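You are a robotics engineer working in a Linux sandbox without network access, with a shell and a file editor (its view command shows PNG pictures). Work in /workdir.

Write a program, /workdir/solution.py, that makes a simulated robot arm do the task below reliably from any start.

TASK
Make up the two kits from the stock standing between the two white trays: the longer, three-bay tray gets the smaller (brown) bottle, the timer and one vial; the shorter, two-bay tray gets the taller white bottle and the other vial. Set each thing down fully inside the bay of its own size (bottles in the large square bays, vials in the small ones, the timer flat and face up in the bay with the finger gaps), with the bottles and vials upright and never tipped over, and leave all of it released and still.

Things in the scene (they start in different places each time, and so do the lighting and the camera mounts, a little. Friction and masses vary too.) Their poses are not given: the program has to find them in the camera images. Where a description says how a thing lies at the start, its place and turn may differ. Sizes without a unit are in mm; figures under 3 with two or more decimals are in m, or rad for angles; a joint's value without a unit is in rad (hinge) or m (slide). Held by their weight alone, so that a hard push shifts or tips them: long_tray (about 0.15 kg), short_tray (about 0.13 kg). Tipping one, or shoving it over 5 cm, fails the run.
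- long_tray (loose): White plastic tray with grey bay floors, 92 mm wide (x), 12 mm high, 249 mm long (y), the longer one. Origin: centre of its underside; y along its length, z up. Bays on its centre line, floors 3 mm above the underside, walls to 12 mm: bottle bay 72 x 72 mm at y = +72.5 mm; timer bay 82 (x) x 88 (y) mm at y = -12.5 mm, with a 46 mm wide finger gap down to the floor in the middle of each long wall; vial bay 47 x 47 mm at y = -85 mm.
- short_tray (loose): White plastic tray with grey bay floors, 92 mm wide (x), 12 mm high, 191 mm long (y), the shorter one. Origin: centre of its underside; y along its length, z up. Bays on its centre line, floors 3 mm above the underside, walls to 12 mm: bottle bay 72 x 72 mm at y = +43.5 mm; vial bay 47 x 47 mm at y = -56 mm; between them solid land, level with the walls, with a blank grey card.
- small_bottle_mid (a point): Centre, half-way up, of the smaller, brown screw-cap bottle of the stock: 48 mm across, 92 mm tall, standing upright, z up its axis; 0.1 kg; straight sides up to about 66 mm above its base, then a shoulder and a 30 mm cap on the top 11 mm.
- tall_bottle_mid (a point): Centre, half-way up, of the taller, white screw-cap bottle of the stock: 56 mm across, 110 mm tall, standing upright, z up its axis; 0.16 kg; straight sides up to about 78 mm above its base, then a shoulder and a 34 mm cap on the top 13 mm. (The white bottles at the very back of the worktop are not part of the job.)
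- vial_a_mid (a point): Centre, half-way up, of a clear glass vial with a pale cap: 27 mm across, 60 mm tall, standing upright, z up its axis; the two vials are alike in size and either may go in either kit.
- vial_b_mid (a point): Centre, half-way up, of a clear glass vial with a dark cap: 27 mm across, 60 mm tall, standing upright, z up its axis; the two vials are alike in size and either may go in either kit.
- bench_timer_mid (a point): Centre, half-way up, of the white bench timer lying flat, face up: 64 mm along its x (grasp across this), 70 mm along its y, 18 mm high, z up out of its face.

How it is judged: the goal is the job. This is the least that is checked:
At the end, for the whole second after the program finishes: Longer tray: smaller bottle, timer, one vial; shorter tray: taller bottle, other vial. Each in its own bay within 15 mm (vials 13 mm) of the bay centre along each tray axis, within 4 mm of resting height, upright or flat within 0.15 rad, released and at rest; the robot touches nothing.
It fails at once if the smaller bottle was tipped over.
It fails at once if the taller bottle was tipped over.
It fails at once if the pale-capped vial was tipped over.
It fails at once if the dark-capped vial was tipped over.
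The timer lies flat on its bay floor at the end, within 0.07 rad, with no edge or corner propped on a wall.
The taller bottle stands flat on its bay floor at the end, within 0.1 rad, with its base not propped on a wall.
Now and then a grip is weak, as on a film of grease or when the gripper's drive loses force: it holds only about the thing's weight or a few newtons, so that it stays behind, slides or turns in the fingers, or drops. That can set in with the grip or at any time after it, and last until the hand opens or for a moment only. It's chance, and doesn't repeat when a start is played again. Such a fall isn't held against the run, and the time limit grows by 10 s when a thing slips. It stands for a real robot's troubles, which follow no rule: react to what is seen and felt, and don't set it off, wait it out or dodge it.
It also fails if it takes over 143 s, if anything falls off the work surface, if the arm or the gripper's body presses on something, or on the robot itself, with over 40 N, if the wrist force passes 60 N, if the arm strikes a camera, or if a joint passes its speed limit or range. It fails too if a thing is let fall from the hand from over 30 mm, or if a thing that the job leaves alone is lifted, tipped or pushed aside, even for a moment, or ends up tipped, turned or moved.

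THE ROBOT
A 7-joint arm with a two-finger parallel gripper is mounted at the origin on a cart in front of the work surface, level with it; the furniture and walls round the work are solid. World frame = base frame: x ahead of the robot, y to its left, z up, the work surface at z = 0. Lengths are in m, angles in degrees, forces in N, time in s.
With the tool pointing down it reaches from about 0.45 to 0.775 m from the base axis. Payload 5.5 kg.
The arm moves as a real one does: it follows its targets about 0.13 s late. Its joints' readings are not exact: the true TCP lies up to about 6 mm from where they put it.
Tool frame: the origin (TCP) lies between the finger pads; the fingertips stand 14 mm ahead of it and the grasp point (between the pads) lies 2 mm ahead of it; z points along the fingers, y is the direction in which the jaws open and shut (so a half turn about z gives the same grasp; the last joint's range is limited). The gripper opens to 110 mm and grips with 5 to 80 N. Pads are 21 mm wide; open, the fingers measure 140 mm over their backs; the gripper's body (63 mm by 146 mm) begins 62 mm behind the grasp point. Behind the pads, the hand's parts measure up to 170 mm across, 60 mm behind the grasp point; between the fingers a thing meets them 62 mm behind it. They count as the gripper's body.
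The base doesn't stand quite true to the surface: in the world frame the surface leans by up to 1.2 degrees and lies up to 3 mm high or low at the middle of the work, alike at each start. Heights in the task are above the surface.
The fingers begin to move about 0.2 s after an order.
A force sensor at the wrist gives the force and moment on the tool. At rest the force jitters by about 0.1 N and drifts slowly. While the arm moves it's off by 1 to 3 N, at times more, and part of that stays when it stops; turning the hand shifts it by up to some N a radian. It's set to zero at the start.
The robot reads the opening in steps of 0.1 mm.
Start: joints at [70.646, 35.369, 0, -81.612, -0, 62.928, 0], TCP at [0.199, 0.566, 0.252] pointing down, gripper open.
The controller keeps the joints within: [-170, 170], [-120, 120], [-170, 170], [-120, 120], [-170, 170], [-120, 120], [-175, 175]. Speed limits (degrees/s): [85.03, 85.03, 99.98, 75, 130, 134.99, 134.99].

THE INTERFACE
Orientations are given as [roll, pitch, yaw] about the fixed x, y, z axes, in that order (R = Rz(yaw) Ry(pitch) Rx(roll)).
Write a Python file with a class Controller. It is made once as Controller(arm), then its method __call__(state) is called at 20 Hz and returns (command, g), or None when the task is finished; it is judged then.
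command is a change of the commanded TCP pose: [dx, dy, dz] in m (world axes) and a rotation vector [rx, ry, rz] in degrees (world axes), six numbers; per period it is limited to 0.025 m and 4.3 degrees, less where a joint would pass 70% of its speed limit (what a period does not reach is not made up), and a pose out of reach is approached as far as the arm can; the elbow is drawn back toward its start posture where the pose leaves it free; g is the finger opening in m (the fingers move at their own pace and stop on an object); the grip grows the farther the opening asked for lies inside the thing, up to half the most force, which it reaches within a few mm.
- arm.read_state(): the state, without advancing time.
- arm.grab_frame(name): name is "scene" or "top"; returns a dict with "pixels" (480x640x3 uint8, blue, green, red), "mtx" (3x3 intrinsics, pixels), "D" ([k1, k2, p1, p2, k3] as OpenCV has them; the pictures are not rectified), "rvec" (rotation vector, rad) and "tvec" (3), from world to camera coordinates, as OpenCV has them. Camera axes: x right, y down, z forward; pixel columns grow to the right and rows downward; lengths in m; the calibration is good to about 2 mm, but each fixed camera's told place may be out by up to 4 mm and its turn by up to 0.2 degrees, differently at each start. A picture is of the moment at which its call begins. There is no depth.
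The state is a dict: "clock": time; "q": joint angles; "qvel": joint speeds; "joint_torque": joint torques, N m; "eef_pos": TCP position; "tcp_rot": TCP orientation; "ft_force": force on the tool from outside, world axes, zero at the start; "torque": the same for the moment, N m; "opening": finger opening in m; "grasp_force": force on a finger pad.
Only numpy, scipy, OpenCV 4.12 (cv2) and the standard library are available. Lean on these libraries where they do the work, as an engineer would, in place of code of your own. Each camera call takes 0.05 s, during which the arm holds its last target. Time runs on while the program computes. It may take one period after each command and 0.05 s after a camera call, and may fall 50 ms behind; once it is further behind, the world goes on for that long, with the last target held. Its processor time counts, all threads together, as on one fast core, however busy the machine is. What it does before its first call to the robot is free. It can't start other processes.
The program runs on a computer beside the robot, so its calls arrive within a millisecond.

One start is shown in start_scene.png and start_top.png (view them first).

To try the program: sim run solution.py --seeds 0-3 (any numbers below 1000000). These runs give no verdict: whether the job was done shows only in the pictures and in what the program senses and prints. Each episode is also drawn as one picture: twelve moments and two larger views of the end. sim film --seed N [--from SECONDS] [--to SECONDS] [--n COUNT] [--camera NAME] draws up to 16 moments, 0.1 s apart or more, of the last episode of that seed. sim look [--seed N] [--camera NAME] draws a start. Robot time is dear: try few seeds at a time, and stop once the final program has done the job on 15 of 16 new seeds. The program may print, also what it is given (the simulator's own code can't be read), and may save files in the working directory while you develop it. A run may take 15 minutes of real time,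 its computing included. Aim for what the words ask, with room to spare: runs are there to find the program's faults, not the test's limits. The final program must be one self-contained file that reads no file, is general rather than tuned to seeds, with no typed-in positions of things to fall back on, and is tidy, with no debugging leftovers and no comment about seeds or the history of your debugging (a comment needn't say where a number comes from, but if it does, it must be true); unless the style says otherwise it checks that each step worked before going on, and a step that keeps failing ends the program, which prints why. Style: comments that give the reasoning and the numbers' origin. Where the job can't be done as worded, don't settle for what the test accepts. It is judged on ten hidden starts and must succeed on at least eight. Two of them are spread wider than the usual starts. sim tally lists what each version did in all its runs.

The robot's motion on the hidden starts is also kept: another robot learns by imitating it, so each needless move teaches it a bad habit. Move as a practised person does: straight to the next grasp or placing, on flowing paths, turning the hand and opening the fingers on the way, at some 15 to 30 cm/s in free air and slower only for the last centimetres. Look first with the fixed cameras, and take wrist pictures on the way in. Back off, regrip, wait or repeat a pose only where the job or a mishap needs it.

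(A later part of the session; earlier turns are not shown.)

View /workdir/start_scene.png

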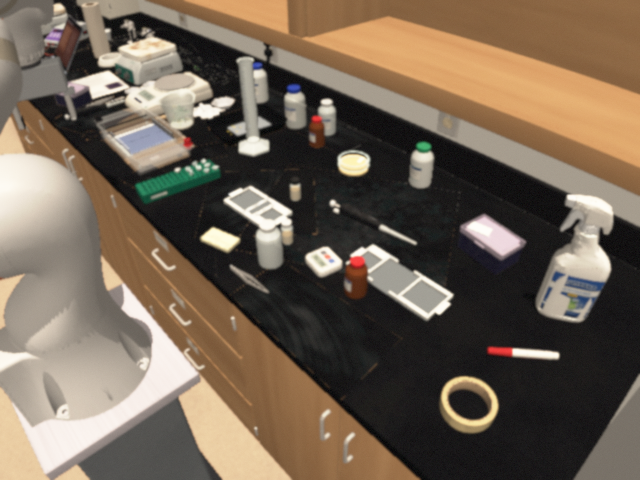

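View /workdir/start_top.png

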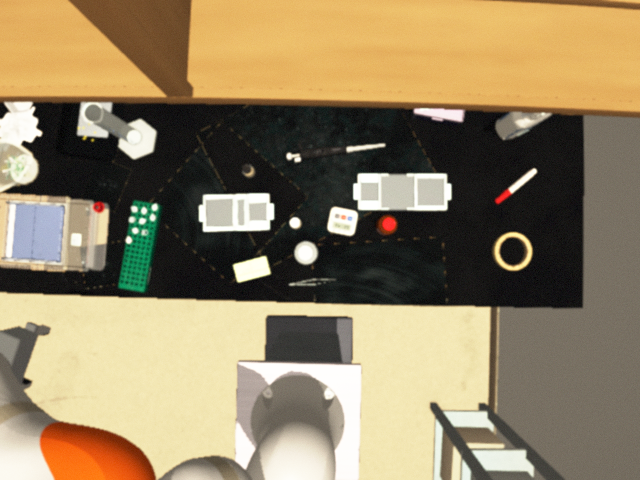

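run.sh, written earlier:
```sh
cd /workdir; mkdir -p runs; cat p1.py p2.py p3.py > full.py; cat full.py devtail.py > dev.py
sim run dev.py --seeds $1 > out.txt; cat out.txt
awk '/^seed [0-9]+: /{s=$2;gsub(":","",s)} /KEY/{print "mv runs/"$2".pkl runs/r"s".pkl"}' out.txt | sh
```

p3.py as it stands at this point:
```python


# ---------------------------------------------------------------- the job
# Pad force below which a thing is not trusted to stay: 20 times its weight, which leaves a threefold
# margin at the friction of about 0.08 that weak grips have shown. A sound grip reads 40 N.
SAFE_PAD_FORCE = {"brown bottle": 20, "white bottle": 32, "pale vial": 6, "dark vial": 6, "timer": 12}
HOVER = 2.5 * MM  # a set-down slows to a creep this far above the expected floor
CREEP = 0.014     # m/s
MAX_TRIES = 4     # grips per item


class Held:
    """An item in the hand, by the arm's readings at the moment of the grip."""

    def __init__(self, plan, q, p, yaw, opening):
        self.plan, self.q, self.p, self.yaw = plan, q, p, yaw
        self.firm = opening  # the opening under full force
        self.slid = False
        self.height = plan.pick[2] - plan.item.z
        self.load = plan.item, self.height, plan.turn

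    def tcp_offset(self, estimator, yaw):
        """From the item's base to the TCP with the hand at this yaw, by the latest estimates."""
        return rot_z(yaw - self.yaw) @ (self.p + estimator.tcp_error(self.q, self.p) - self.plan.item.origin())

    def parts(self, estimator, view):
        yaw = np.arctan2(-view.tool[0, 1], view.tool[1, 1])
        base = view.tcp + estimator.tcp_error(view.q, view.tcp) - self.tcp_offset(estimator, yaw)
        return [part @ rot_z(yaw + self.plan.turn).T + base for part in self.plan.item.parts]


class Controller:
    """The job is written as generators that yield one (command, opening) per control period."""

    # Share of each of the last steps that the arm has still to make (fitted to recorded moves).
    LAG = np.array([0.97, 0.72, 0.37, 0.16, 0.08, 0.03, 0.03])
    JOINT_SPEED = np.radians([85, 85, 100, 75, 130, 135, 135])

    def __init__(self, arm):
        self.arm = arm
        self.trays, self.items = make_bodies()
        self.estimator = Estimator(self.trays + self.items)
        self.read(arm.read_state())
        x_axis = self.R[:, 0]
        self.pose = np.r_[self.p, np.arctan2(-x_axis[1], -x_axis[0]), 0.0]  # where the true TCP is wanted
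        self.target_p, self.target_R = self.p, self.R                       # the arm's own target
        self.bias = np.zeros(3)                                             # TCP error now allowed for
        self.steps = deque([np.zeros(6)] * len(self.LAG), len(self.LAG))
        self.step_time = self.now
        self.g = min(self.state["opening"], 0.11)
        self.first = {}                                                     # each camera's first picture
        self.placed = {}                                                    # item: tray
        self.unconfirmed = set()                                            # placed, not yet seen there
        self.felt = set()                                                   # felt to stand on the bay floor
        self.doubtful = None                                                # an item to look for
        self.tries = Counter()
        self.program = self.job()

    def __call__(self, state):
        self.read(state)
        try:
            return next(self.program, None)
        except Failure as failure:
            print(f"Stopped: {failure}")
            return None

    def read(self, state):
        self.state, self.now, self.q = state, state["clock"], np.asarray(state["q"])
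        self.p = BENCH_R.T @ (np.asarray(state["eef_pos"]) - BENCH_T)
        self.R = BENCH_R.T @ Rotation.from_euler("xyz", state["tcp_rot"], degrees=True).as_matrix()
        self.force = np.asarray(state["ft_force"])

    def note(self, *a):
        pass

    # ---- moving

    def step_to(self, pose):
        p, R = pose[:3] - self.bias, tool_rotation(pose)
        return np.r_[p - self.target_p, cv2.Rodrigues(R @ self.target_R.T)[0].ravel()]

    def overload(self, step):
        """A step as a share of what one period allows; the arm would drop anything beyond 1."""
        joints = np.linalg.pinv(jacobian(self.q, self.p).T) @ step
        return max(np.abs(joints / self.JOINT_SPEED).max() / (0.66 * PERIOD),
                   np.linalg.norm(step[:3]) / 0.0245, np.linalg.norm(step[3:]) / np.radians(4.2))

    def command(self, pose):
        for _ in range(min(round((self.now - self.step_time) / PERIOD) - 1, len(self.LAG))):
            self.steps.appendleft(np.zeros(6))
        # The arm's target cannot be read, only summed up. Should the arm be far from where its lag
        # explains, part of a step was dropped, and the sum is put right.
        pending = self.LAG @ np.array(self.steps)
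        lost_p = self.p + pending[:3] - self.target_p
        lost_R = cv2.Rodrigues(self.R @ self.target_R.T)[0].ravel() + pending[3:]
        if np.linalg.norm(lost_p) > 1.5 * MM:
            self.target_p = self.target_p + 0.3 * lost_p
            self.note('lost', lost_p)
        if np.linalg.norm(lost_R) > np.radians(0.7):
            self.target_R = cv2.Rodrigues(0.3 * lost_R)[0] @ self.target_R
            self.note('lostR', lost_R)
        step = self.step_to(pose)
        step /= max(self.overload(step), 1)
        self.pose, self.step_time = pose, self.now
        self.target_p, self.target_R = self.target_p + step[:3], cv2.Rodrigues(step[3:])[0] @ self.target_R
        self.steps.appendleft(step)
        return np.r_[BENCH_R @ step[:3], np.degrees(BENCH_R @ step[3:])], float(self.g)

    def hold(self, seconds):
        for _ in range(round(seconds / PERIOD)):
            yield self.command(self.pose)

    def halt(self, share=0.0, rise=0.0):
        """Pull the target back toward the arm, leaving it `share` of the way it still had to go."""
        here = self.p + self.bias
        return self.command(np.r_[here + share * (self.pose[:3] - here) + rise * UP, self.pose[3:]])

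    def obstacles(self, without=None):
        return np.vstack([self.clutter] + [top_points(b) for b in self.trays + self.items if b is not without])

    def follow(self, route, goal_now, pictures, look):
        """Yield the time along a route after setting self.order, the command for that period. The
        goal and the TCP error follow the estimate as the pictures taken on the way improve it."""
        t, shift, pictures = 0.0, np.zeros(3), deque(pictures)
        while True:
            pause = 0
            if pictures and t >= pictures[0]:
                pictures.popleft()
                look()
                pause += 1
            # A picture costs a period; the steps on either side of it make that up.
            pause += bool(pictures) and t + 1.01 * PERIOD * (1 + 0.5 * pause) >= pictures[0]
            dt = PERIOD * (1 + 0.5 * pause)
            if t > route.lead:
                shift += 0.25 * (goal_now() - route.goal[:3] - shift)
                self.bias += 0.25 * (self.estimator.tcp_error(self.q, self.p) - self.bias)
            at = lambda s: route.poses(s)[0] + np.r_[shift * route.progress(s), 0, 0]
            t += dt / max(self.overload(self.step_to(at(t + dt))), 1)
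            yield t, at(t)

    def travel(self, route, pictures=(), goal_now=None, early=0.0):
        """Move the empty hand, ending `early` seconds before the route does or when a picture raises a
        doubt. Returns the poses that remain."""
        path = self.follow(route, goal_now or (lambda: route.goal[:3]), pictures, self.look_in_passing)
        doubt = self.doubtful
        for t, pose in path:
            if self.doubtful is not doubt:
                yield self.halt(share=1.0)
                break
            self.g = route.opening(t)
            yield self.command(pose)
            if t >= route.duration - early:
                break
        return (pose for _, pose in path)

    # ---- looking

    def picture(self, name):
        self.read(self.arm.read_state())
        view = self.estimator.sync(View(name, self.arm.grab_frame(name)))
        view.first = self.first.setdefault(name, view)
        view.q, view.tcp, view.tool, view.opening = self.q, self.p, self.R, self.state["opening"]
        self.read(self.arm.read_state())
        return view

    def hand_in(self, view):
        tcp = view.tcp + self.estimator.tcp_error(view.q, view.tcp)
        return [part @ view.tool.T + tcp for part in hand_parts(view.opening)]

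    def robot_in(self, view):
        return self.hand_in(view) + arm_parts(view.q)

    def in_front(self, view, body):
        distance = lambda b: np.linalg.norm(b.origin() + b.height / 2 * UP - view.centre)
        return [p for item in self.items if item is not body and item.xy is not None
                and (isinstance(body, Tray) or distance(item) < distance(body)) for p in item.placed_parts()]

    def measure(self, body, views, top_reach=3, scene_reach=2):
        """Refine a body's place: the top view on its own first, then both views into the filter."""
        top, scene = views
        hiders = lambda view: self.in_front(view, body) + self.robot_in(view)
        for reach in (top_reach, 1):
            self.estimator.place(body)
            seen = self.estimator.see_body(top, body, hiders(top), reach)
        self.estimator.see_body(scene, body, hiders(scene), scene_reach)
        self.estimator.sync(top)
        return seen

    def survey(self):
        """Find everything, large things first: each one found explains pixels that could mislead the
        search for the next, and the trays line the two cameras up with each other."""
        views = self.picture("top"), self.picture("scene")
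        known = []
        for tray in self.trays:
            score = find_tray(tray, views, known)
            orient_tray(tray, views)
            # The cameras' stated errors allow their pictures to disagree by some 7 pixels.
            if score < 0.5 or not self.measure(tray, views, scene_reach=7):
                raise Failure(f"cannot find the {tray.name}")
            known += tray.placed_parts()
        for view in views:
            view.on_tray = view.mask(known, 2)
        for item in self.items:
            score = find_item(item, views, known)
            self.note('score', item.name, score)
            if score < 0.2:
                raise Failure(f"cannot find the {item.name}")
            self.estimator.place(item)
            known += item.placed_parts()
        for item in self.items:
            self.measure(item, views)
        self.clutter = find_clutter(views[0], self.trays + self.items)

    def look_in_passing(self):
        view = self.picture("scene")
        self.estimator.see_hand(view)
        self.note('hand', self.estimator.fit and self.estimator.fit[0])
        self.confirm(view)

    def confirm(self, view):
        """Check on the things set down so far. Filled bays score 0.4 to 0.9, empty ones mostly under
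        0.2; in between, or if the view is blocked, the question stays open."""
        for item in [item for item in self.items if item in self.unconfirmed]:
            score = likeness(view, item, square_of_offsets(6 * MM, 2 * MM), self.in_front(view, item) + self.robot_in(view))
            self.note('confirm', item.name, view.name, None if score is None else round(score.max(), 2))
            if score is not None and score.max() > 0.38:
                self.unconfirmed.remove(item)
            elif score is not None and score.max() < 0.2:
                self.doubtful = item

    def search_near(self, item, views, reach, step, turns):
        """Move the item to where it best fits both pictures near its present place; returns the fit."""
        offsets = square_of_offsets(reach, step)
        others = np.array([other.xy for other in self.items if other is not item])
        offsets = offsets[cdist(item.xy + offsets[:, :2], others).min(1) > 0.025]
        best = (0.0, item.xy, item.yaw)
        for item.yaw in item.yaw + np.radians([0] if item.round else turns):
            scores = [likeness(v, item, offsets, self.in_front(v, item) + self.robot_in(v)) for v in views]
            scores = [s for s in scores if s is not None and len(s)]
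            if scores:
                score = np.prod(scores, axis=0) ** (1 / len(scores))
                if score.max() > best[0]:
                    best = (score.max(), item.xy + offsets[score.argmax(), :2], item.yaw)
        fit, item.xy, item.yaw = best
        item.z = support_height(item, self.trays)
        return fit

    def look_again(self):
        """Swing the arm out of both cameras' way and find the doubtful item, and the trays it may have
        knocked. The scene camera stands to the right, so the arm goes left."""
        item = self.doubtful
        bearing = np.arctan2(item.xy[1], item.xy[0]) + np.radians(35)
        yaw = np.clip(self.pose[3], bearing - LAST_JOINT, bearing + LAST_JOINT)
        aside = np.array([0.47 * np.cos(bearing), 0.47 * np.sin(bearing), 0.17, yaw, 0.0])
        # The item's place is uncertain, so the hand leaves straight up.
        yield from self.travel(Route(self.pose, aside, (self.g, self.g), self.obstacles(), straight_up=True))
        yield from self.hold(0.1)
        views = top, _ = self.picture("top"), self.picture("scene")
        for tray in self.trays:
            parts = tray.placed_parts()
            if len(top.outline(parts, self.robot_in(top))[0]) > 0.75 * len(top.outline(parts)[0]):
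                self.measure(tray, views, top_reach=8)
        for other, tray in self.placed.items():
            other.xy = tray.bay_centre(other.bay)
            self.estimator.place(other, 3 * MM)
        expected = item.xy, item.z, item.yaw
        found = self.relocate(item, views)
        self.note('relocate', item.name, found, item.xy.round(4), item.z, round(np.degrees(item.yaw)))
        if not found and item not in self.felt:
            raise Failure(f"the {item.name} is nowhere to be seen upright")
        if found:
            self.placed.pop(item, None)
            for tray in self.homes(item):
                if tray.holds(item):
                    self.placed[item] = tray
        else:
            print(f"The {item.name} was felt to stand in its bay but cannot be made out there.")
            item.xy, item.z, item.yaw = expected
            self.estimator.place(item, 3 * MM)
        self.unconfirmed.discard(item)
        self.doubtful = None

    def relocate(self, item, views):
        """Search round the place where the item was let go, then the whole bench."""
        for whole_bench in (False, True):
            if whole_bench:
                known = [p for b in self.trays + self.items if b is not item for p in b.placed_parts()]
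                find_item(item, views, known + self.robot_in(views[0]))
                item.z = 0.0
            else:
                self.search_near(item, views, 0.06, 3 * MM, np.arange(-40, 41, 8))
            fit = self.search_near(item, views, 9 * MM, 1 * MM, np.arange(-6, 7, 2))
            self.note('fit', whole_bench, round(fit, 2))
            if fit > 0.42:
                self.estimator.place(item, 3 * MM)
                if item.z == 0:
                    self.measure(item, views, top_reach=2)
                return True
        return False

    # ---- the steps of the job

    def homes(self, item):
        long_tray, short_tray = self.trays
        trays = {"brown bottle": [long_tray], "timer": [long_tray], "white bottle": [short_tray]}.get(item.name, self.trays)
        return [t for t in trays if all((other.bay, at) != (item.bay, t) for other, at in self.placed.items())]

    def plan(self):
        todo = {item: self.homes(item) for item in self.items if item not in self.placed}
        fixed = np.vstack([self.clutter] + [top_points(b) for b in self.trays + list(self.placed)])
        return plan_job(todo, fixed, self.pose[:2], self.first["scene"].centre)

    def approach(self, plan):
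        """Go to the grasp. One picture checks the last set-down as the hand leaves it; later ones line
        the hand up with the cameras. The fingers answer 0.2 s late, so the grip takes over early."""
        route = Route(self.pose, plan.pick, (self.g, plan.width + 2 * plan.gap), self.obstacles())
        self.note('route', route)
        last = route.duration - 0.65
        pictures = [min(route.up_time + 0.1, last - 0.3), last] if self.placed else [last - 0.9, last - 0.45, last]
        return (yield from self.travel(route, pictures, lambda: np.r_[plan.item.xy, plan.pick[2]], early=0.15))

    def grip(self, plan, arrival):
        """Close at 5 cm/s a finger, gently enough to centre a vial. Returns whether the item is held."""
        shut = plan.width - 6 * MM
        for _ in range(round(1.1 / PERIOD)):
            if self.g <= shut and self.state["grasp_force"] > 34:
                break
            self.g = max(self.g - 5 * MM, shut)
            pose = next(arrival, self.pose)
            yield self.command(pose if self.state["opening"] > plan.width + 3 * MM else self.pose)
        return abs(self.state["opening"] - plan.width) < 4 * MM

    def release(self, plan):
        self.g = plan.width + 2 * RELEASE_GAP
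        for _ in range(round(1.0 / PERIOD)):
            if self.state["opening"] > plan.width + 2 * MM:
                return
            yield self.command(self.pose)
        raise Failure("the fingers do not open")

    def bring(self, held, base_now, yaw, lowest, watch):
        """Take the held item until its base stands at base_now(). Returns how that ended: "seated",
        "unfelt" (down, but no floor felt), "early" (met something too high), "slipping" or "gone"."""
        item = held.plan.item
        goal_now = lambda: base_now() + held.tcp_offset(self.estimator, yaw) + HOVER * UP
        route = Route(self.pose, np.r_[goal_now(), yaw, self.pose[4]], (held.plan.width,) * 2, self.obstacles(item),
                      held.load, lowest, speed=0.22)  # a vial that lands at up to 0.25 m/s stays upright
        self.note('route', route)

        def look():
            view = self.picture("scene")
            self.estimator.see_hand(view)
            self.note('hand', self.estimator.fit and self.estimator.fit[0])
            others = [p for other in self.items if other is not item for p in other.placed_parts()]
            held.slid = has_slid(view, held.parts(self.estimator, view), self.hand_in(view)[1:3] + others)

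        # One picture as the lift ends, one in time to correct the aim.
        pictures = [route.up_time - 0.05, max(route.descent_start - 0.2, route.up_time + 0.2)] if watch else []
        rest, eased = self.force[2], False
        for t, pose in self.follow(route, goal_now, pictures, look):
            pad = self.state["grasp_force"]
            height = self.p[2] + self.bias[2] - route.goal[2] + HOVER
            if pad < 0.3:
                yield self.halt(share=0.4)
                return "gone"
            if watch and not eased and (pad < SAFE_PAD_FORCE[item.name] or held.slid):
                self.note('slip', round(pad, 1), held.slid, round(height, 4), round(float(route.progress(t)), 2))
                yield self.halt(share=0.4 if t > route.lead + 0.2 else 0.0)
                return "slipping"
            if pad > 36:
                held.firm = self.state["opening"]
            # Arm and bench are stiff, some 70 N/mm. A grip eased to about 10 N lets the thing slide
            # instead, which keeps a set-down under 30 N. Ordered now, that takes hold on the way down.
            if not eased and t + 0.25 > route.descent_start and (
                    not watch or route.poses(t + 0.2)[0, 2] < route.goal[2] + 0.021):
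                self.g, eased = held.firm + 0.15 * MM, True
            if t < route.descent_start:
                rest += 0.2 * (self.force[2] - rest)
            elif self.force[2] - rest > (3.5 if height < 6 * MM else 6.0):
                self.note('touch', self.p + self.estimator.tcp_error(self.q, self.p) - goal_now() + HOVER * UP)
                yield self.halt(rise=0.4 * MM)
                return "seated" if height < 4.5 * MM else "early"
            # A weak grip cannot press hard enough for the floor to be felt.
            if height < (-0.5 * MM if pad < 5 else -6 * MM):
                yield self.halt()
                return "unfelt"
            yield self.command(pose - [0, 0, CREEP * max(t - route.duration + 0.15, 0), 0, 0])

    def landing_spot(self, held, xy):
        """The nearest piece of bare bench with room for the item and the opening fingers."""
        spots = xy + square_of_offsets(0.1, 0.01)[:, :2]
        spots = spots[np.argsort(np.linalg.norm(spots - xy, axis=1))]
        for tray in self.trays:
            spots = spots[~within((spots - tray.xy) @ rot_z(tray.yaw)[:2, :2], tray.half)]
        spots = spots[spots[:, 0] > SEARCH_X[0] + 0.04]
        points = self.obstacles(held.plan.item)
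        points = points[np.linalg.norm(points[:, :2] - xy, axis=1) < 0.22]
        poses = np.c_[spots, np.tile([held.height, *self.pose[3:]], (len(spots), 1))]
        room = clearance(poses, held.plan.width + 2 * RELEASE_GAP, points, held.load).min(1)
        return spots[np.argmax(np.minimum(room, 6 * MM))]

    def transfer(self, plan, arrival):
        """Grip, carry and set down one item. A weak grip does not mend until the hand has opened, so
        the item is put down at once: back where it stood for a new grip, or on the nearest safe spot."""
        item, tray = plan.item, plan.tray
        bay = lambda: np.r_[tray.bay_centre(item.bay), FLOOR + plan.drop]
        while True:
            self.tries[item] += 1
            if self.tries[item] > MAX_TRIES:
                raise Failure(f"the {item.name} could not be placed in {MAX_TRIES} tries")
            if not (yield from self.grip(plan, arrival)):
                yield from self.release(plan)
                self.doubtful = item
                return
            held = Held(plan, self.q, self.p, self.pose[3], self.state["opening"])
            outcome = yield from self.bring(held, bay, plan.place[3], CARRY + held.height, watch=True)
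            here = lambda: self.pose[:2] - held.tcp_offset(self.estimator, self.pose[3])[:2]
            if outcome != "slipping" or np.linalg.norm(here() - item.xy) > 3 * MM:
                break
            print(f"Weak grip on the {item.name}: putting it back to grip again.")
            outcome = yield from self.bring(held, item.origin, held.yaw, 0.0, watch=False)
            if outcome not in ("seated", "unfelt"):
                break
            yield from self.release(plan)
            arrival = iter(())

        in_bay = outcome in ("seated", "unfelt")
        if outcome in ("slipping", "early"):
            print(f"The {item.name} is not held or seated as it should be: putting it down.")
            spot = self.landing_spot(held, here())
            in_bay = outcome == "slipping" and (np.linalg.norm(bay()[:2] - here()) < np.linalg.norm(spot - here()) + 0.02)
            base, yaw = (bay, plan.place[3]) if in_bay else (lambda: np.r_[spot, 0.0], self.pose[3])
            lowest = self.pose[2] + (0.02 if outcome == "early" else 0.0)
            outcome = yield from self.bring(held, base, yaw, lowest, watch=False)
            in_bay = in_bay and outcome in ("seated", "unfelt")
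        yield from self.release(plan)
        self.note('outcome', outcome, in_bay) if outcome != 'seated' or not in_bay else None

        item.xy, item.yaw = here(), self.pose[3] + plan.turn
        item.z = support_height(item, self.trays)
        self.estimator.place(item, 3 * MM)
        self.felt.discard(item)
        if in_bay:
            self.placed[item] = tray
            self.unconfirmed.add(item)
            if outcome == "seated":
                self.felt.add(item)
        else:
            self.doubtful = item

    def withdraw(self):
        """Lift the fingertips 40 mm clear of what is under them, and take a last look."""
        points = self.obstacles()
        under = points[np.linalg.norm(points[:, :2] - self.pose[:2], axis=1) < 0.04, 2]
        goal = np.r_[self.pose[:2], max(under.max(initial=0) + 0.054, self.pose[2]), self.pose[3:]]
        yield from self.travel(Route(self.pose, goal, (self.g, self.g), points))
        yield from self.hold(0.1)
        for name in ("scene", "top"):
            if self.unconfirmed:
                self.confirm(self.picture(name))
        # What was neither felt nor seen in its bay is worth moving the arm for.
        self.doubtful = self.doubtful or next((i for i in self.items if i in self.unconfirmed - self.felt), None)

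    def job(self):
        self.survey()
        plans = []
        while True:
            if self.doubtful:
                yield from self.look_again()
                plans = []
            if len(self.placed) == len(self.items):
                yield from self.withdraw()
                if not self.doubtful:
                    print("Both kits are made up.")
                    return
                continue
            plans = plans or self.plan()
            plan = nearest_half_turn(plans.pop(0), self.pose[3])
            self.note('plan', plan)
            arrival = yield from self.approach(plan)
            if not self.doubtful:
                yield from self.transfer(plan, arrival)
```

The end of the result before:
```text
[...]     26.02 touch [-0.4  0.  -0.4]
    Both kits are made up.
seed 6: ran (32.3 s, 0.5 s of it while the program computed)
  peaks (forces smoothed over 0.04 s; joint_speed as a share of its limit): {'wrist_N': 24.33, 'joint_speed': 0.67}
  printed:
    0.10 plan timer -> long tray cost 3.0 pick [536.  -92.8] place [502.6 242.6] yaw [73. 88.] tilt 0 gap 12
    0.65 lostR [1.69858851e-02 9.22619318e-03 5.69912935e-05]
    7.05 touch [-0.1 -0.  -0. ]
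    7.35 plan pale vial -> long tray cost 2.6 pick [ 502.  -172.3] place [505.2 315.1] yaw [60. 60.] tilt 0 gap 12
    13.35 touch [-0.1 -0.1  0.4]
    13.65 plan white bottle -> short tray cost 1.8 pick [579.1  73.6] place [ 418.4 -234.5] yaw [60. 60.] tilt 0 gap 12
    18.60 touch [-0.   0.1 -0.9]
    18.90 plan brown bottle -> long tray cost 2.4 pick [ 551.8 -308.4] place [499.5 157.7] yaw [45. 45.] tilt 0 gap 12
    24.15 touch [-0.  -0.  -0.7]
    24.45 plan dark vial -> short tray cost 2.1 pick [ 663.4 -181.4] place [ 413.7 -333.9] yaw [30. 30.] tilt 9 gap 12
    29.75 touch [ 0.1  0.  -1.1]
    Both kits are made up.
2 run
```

```bash
cd /workdir; python3 - <<'E'
s=open('p3.py').read()
s=s.replace("""        t, shift, pictures = 0.0""","""        self.read(self.arm.read_state())  # planning may have taken time
        t, shift, pictures = 0.0""")
open('p3.py','w').write(s)
E
bash run.sh 7-14 | grep -v -E "KEY|drawn|peaks"; grep -o "wrist_N.*" out.txt | tr '\n' ' '
```

```text
seed 7: ran (27.19 s, 0.54 s of it while the program computed)
  printed:
    0.10 plan timer -> long tray cost 5.5 pick [534.3 -32.1] place [ 482.2 -340.4] yaw [76. 94.] tilt 0 gap 7
    6.59 touch [-0.1  0.1  0. ]
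    6.89 plan brown bottle -> long tray cost 1.2 pick [ 424.  -213.5] place [ 488.4 -425.2] yaw [60. 60.] tilt 0 gap 12
    10.74 touch [-0.2  0.4  0.5]
    11.04 plan pale vial -> long tray cost 0.8 pick [ 597.4 -259. ] place [ 476.9 -268.1] yaw [60. 75.] tilt 0 gap 12
    14.69 touch [-0.1  0.4 -0.6]
    14.99 plan white bottle -> short tray cost 4.1 pick [ 640.2 -187.7] place [533.2 271.1] yaw [45. 45.] tilt 9 gap 12
    20.29 touch [-0.1  0.2 -0.2]
    20.59 plan dark vial -> short tray cost 0.8 pick [613.7  42.2] place [544.6 172.2] yaw [60. 60.] tilt 0 gap 12
    24.64 touch [-0.2  0.3 -0.3]
    Both kits are made up.
seed 8: ran (37.67 s, 0.92 s of it while the program computed)
  printed:
    0.10 plan white bottle -> short tray cost 3.5 pick [509.5 132.2] place [ 463.5 -320.7] yaw [60. 60.] tilt 0 gap 12
    4.75 slip 15.9 False 0.027 0.2
    The white bottle is not held or seated as it should be: putting it down.
    5.45 touch [-0.1 -0.1  2.5]
    5.75 outcome seated False
    8.60 fit False 0.94
    8.60 relocate white bottle True [0.5213 0.068 ] 0.0 0
    8.60 plan white bottle -> short tray cost 3.2 pick [521.3  68. ] place [ 465.4 -320.3] yaw [60. 60.] tilt 0 gap 12
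    13.87 touch [ 0.   0.1 -0.1]
    14.17 plan pale vial -> short tray cost 1.8 pick [ 663.3 -259.9] place [ 477.1 -419.1] yaw [45. 45.] tilt 9 gap 12
    18.52 touch [ 0.1  0.  -0.6]
    18.82 plan timer -> long tray cost 2.1 pick [ 584.5 -118. ] place [400.6 233.1] yaw [72. 97.] tilt 0 gap 12
    24.32 touch [-0.1 -0.1 -0.4]
    24.62 plan brown bottle -> long tray cost 1.8 pick [ 402.8 -210. ] place [410.6 148.7] yaw [60. 60.] tilt 0 gap 12
    30.22 touch [-0.1 -0.1  0.1]
    30.52 plan dark vial -> long tray cost 1.4 pick [612.5 174.4] place [392.  305.1] yaw [75. 75.] tilt 0 gap 12
    35.12 touch [-0.3 -0.  -0.9]
    Both kits are made up.
seed 9: ran (33.28 s, 0.58 s of it while the program computed)
  printed:
    0.10 plan white bottle -> short tray cost 3.4 pick [ 391.4 -240.4] place [416.1 183.5] yaw [60. 60.] tilt 0 gap 12
    7.98 touch [ 0.  -0.1 -0.3]
    8.28 plan dark vial -> short tray cost 0.8 pick [513.2   1.6] place [427.9  84.7] yaw [45. 60.] tilt 0 gap 12
    12.08 touch [ 0.  -0.  -0.7]
    12.38 plan timer -> long tray cost 2.4 pick [576.8  42.1] place [ 504.  -364.9] yaw [115.  94.] tilt 0 gap 12
    17.58 touch [-0.   0.  -0.1]
    17.88 plan brown bottle -> long tray cost 3.1 pick [520.6 158.9] place [ 510.  -449.7] yaw [60. 60.] tilt 0 gap 12
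    21.28 slip 17.9 False 0.0041 0.0
    Weak grip on the brown bottle: putting it back to grip again.
    21.78 touch [-0.1 -0.  -0.1]
    26.28 touch [-0.   0.1  0.4]
    26.58 plan pale vial -> long tray cost 0.8 pick [ 438.  -175.3] place [ 498.8 -292.6] yaw [75. 75.] tilt 0 gap 12
    30.73 touch [-0.1  0.1  0.3]
    Both kits are made up.
seed 10: ran (26.92 s, 0.53 s of it while the program computed)
  printed:
    0.10 plan timer -> long tray cost 5.1 pick [572.7  78.9] place [503.2 225. ] yaw [-6. 84.] tilt 0 gap 12
    6.47 touch [-0.1 -0.  -0.1]
    6.78 plan dark vial -> long tray cost 1.5 pick [517.  10.] place [511.  297.1] yaw [60. 60.] tilt 0 gap 12
    11.12 touch [-0.  -0.1  0.3]
    11.43 plan brown bottle -> long tray cost 0.4 pick [439.3  79.4] place [494.  140.5] yaw [75. 75.] tilt 0 gap 12
    14.97 touch [-0.  -0.  -0.2]
    15.28 plan white bottle -> short tray cost 1.2 pick [ 574.8 -123.3] place [ 392.9 -254.9] yaw [60. 60.] tilt 0 gap 12
    19.77 touch [-0.  0. -1.]
    20.07 plan pale vial -> short tray cost 1.3 pick [ 585.8 -210.4] place [ 403.  -353.9] yaw [60. 60.] tilt 0 gap 12
    24.38 touch [-0.5 -0.1 -0.5]
    Both kits are made up.
seed 11: ran (25.91 s, 0.36 s of it while the program computed)
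  printed:
    0.10 plan timer -> long tray cost 1.8 pick [661.3 179.6] place [551.7 229.9] yaw [118.  82.] tilt -17 gap 12
    5.51 touch [-0.  -0.1 -0.6]
    5.81 plan pale vial -> long tray cost 1.6 pick [618.3  48.8] place [562.  301.7] yaw [30. 60.] tilt 0 gap 12
    10.36 touch [ 0.   0.  -0.1]
    10.66 plan brown bottle -> long tray cost 0.5 pick [497.5  65.8] place [539.6 145.8] yaw [60. 60.] tilt 0 gap 12
    14.36 touch [ 0.  -0.  -0.3]
    14.66 plan white bottle -> short tray cost 0.6 pick [ 477.7 -249. ] place [ 584.3 -206.6] yaw [60. 60.] tilt 0 gap 12
    19.11 touch [-0.  -0.1 -0.1]
    19.41 plan dark vial -> short tray cost 1.1 pick [ 448.5 -157.7] place [ 573.3 -305.5] yaw [60. 60.] tilt 0 gap 12
    23.36 touch [-0.1  0.2  0.3]
    Both kits are made up.
seed 12: ran (35.29 s, 0.64 s of it while the program computed)
  printed:
    0.10 plan timer -> long tray cost 0.9 pick [ 447.7 -212. ] place [ 498.3 -360.4] yaw [87. 84.] tilt 0 gap 12
    6.42 touch [-0.1  0.4 -0. ]
    6.72 plan white bottle -> short tray cost 3.2 pick [ 625.3 -100.5] place [606.4 284.4] yaw [60. 60.] tilt 0 gap 12
    9.28 slip 24.0 False 0.004 0.0
    Weak grip on the white bottle: putting it back to grip again.
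    9.57 touch [-0.   0.4  5.8]
    The white bottle is not held or seated as it should be: putting it down.
    10.43 touch [-0.2  0.4  3. ]
    10.72 outcome seated False
    13.78 fit False 0.93
    13.78 relocate white bottle True [ 0.625 -0.101] 0.0 0
    13.78 plan brown bottle -> long tray cost 3.9 pick [501.6  96.1] place [ 490.5 -446. ] yaw [60. 60.] tilt 0 gap 12
    19.19 touch [-0.   0.5 -0. ]
    19.49 plan pale vial -> long tray cost 1.0 pick [ 537.2 -123.1] place [ 506.  -289.3] yaw [45. 60.] tilt 0 gap 12
    23.89 touch [-0.1  0.4 -0.3]
    24.19 plan white bottle -> short tray cost 3.2 pick [ 625. -101.] place [606.9 283.5] yaw [60. 60.] tilt 0 gap 12
    28.94 touch [-0.3  0.3  0.4]
    29.24 plan dark vial -> short tray cost 0.6 pick [578.1  95.7] place [595.4 184.7] yaw [60. 60.] tilt 0 gap 12
    32.74 touch [-0.1  0.4 -0.2]
    Both kits are made up.
seed 13: ran (34.69 s, 0.64 s of it while the program computed)
  printed:
    0.10 plan timer -> long tray cost 3.5 pick [553.4 -12.2] place [ 624.3 -266.9] yaw [103.  90.] tilt -17 gap 12
    6.44 touch [ 0.1 -0.1  0.1]
    6.74 plan brown bottle -> long tray cost 2.8 pick [479.1 -65.8] place [ 624.4 -351.9] yaw [60. 60.] tilt 0 gap 12
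    11.39 touch [-0.4  1.3  1.7]
    11.69 plan dark vial -> long tray cost 1.0 pick [ 508.6 -317.1] place [ 624.3 -194.4] yaw [60. 75.] tilt 0 gap 12
    15.59 touch [-0.2  1.1 -0.2]
    15.89 plan white bottle -> short tray cost 2.3 pick [ 462.1 -171.6] place [597.6 262.3] yaw [60. 60.] tilt 0 gap 12
    16.64 confirm dark vial scene 0.36
    19.09 slip 31.9 False 0.0269 0.33
    The white bottle is not held or seated as it should be: putting it down.
    19.89 touch [-0.4  1.2  0.3]
    20.19 outcome seated False
    22.99 fit False 0.95
    22.99 relocate white bottle True [ 0.4982 -0.0542] 0.0 0
    22.99 plan white bottle -> short tray cost 1.7 pick [498.2 -54.2] place [598.3 260.3] yaw [60. 60.] tilt 0 gap 12
    24.29 lost [0.2 1.5 0. ]
    27.89 touch [-0.4  0.6  0.3]
    28.19 plan pale vial -> short tray cost 0.9 pick [438.9 181.2] place [605.1 161. ] yaw [75. 75.] tilt 0 gap 12
    32.14 touch [-0.4  0.8  0.1]
    Both kits are made up.
seed 14: ran (29.62 s, 0.57 s of it while the program computed)
  printed:
    0.10 plan dark vial -> short tray cost 1.4 pick [ 535.7 -139.4] place [ 530.4 -381.1] yaw [30. 30.] tilt 0 gap 12
    6.83 touch [0.  0.1 0.2]
    7.12 plan timer -> long tray cost 5.2 pick [463.1 -92.9] place [399.1 265.8] yaw [88. 86.] tilt 0 gap 7
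    12.72 touch [-0.1 -0.1 -0.1]
    13.03 plan white bottle -> short tray cost 1.7 pick [459.7  48. ] place [ 515.3 -282.7] yaw [75. 75.] tilt 0 gap 12
    17.68 touch [ 0.   0.1 -0. ]
    17.98 plan brown bottle -> long tray cost 2.1 pick [ 415.5 -230.6] place [393.4 181. ] yaw [60. 60.] tilt 0 gap 12
    22.77 touch [-0.1 -0.1 -0.1]
    23.07 plan pale vial -> long tray cost 1.2 pick [525.5 165.3] place [404.  338.1] yaw [75. 75.] tilt 0 gap 12
    27.07 touch [ 0.1 -0.  -0.3]
    Both kits are made up.
8 run
wrist_N': 26.71, 'joint_speed': 0.59} wrist_N': 24.86, 'joint_speed': 0.68} wrist_N': 24.06, 'joint_speed': 0.6} wrist_N': 24.43, 'joint_speed': 0.59} wrist_N': 25.07, 'joint_speed': 0.62} wrist_N': 29.59, 'joint_speed': 0.54} wrist_N': 30.5, 'joint_speed': 0.62} wrist_N': 29.98, 'joint_speed': 0.59}
```

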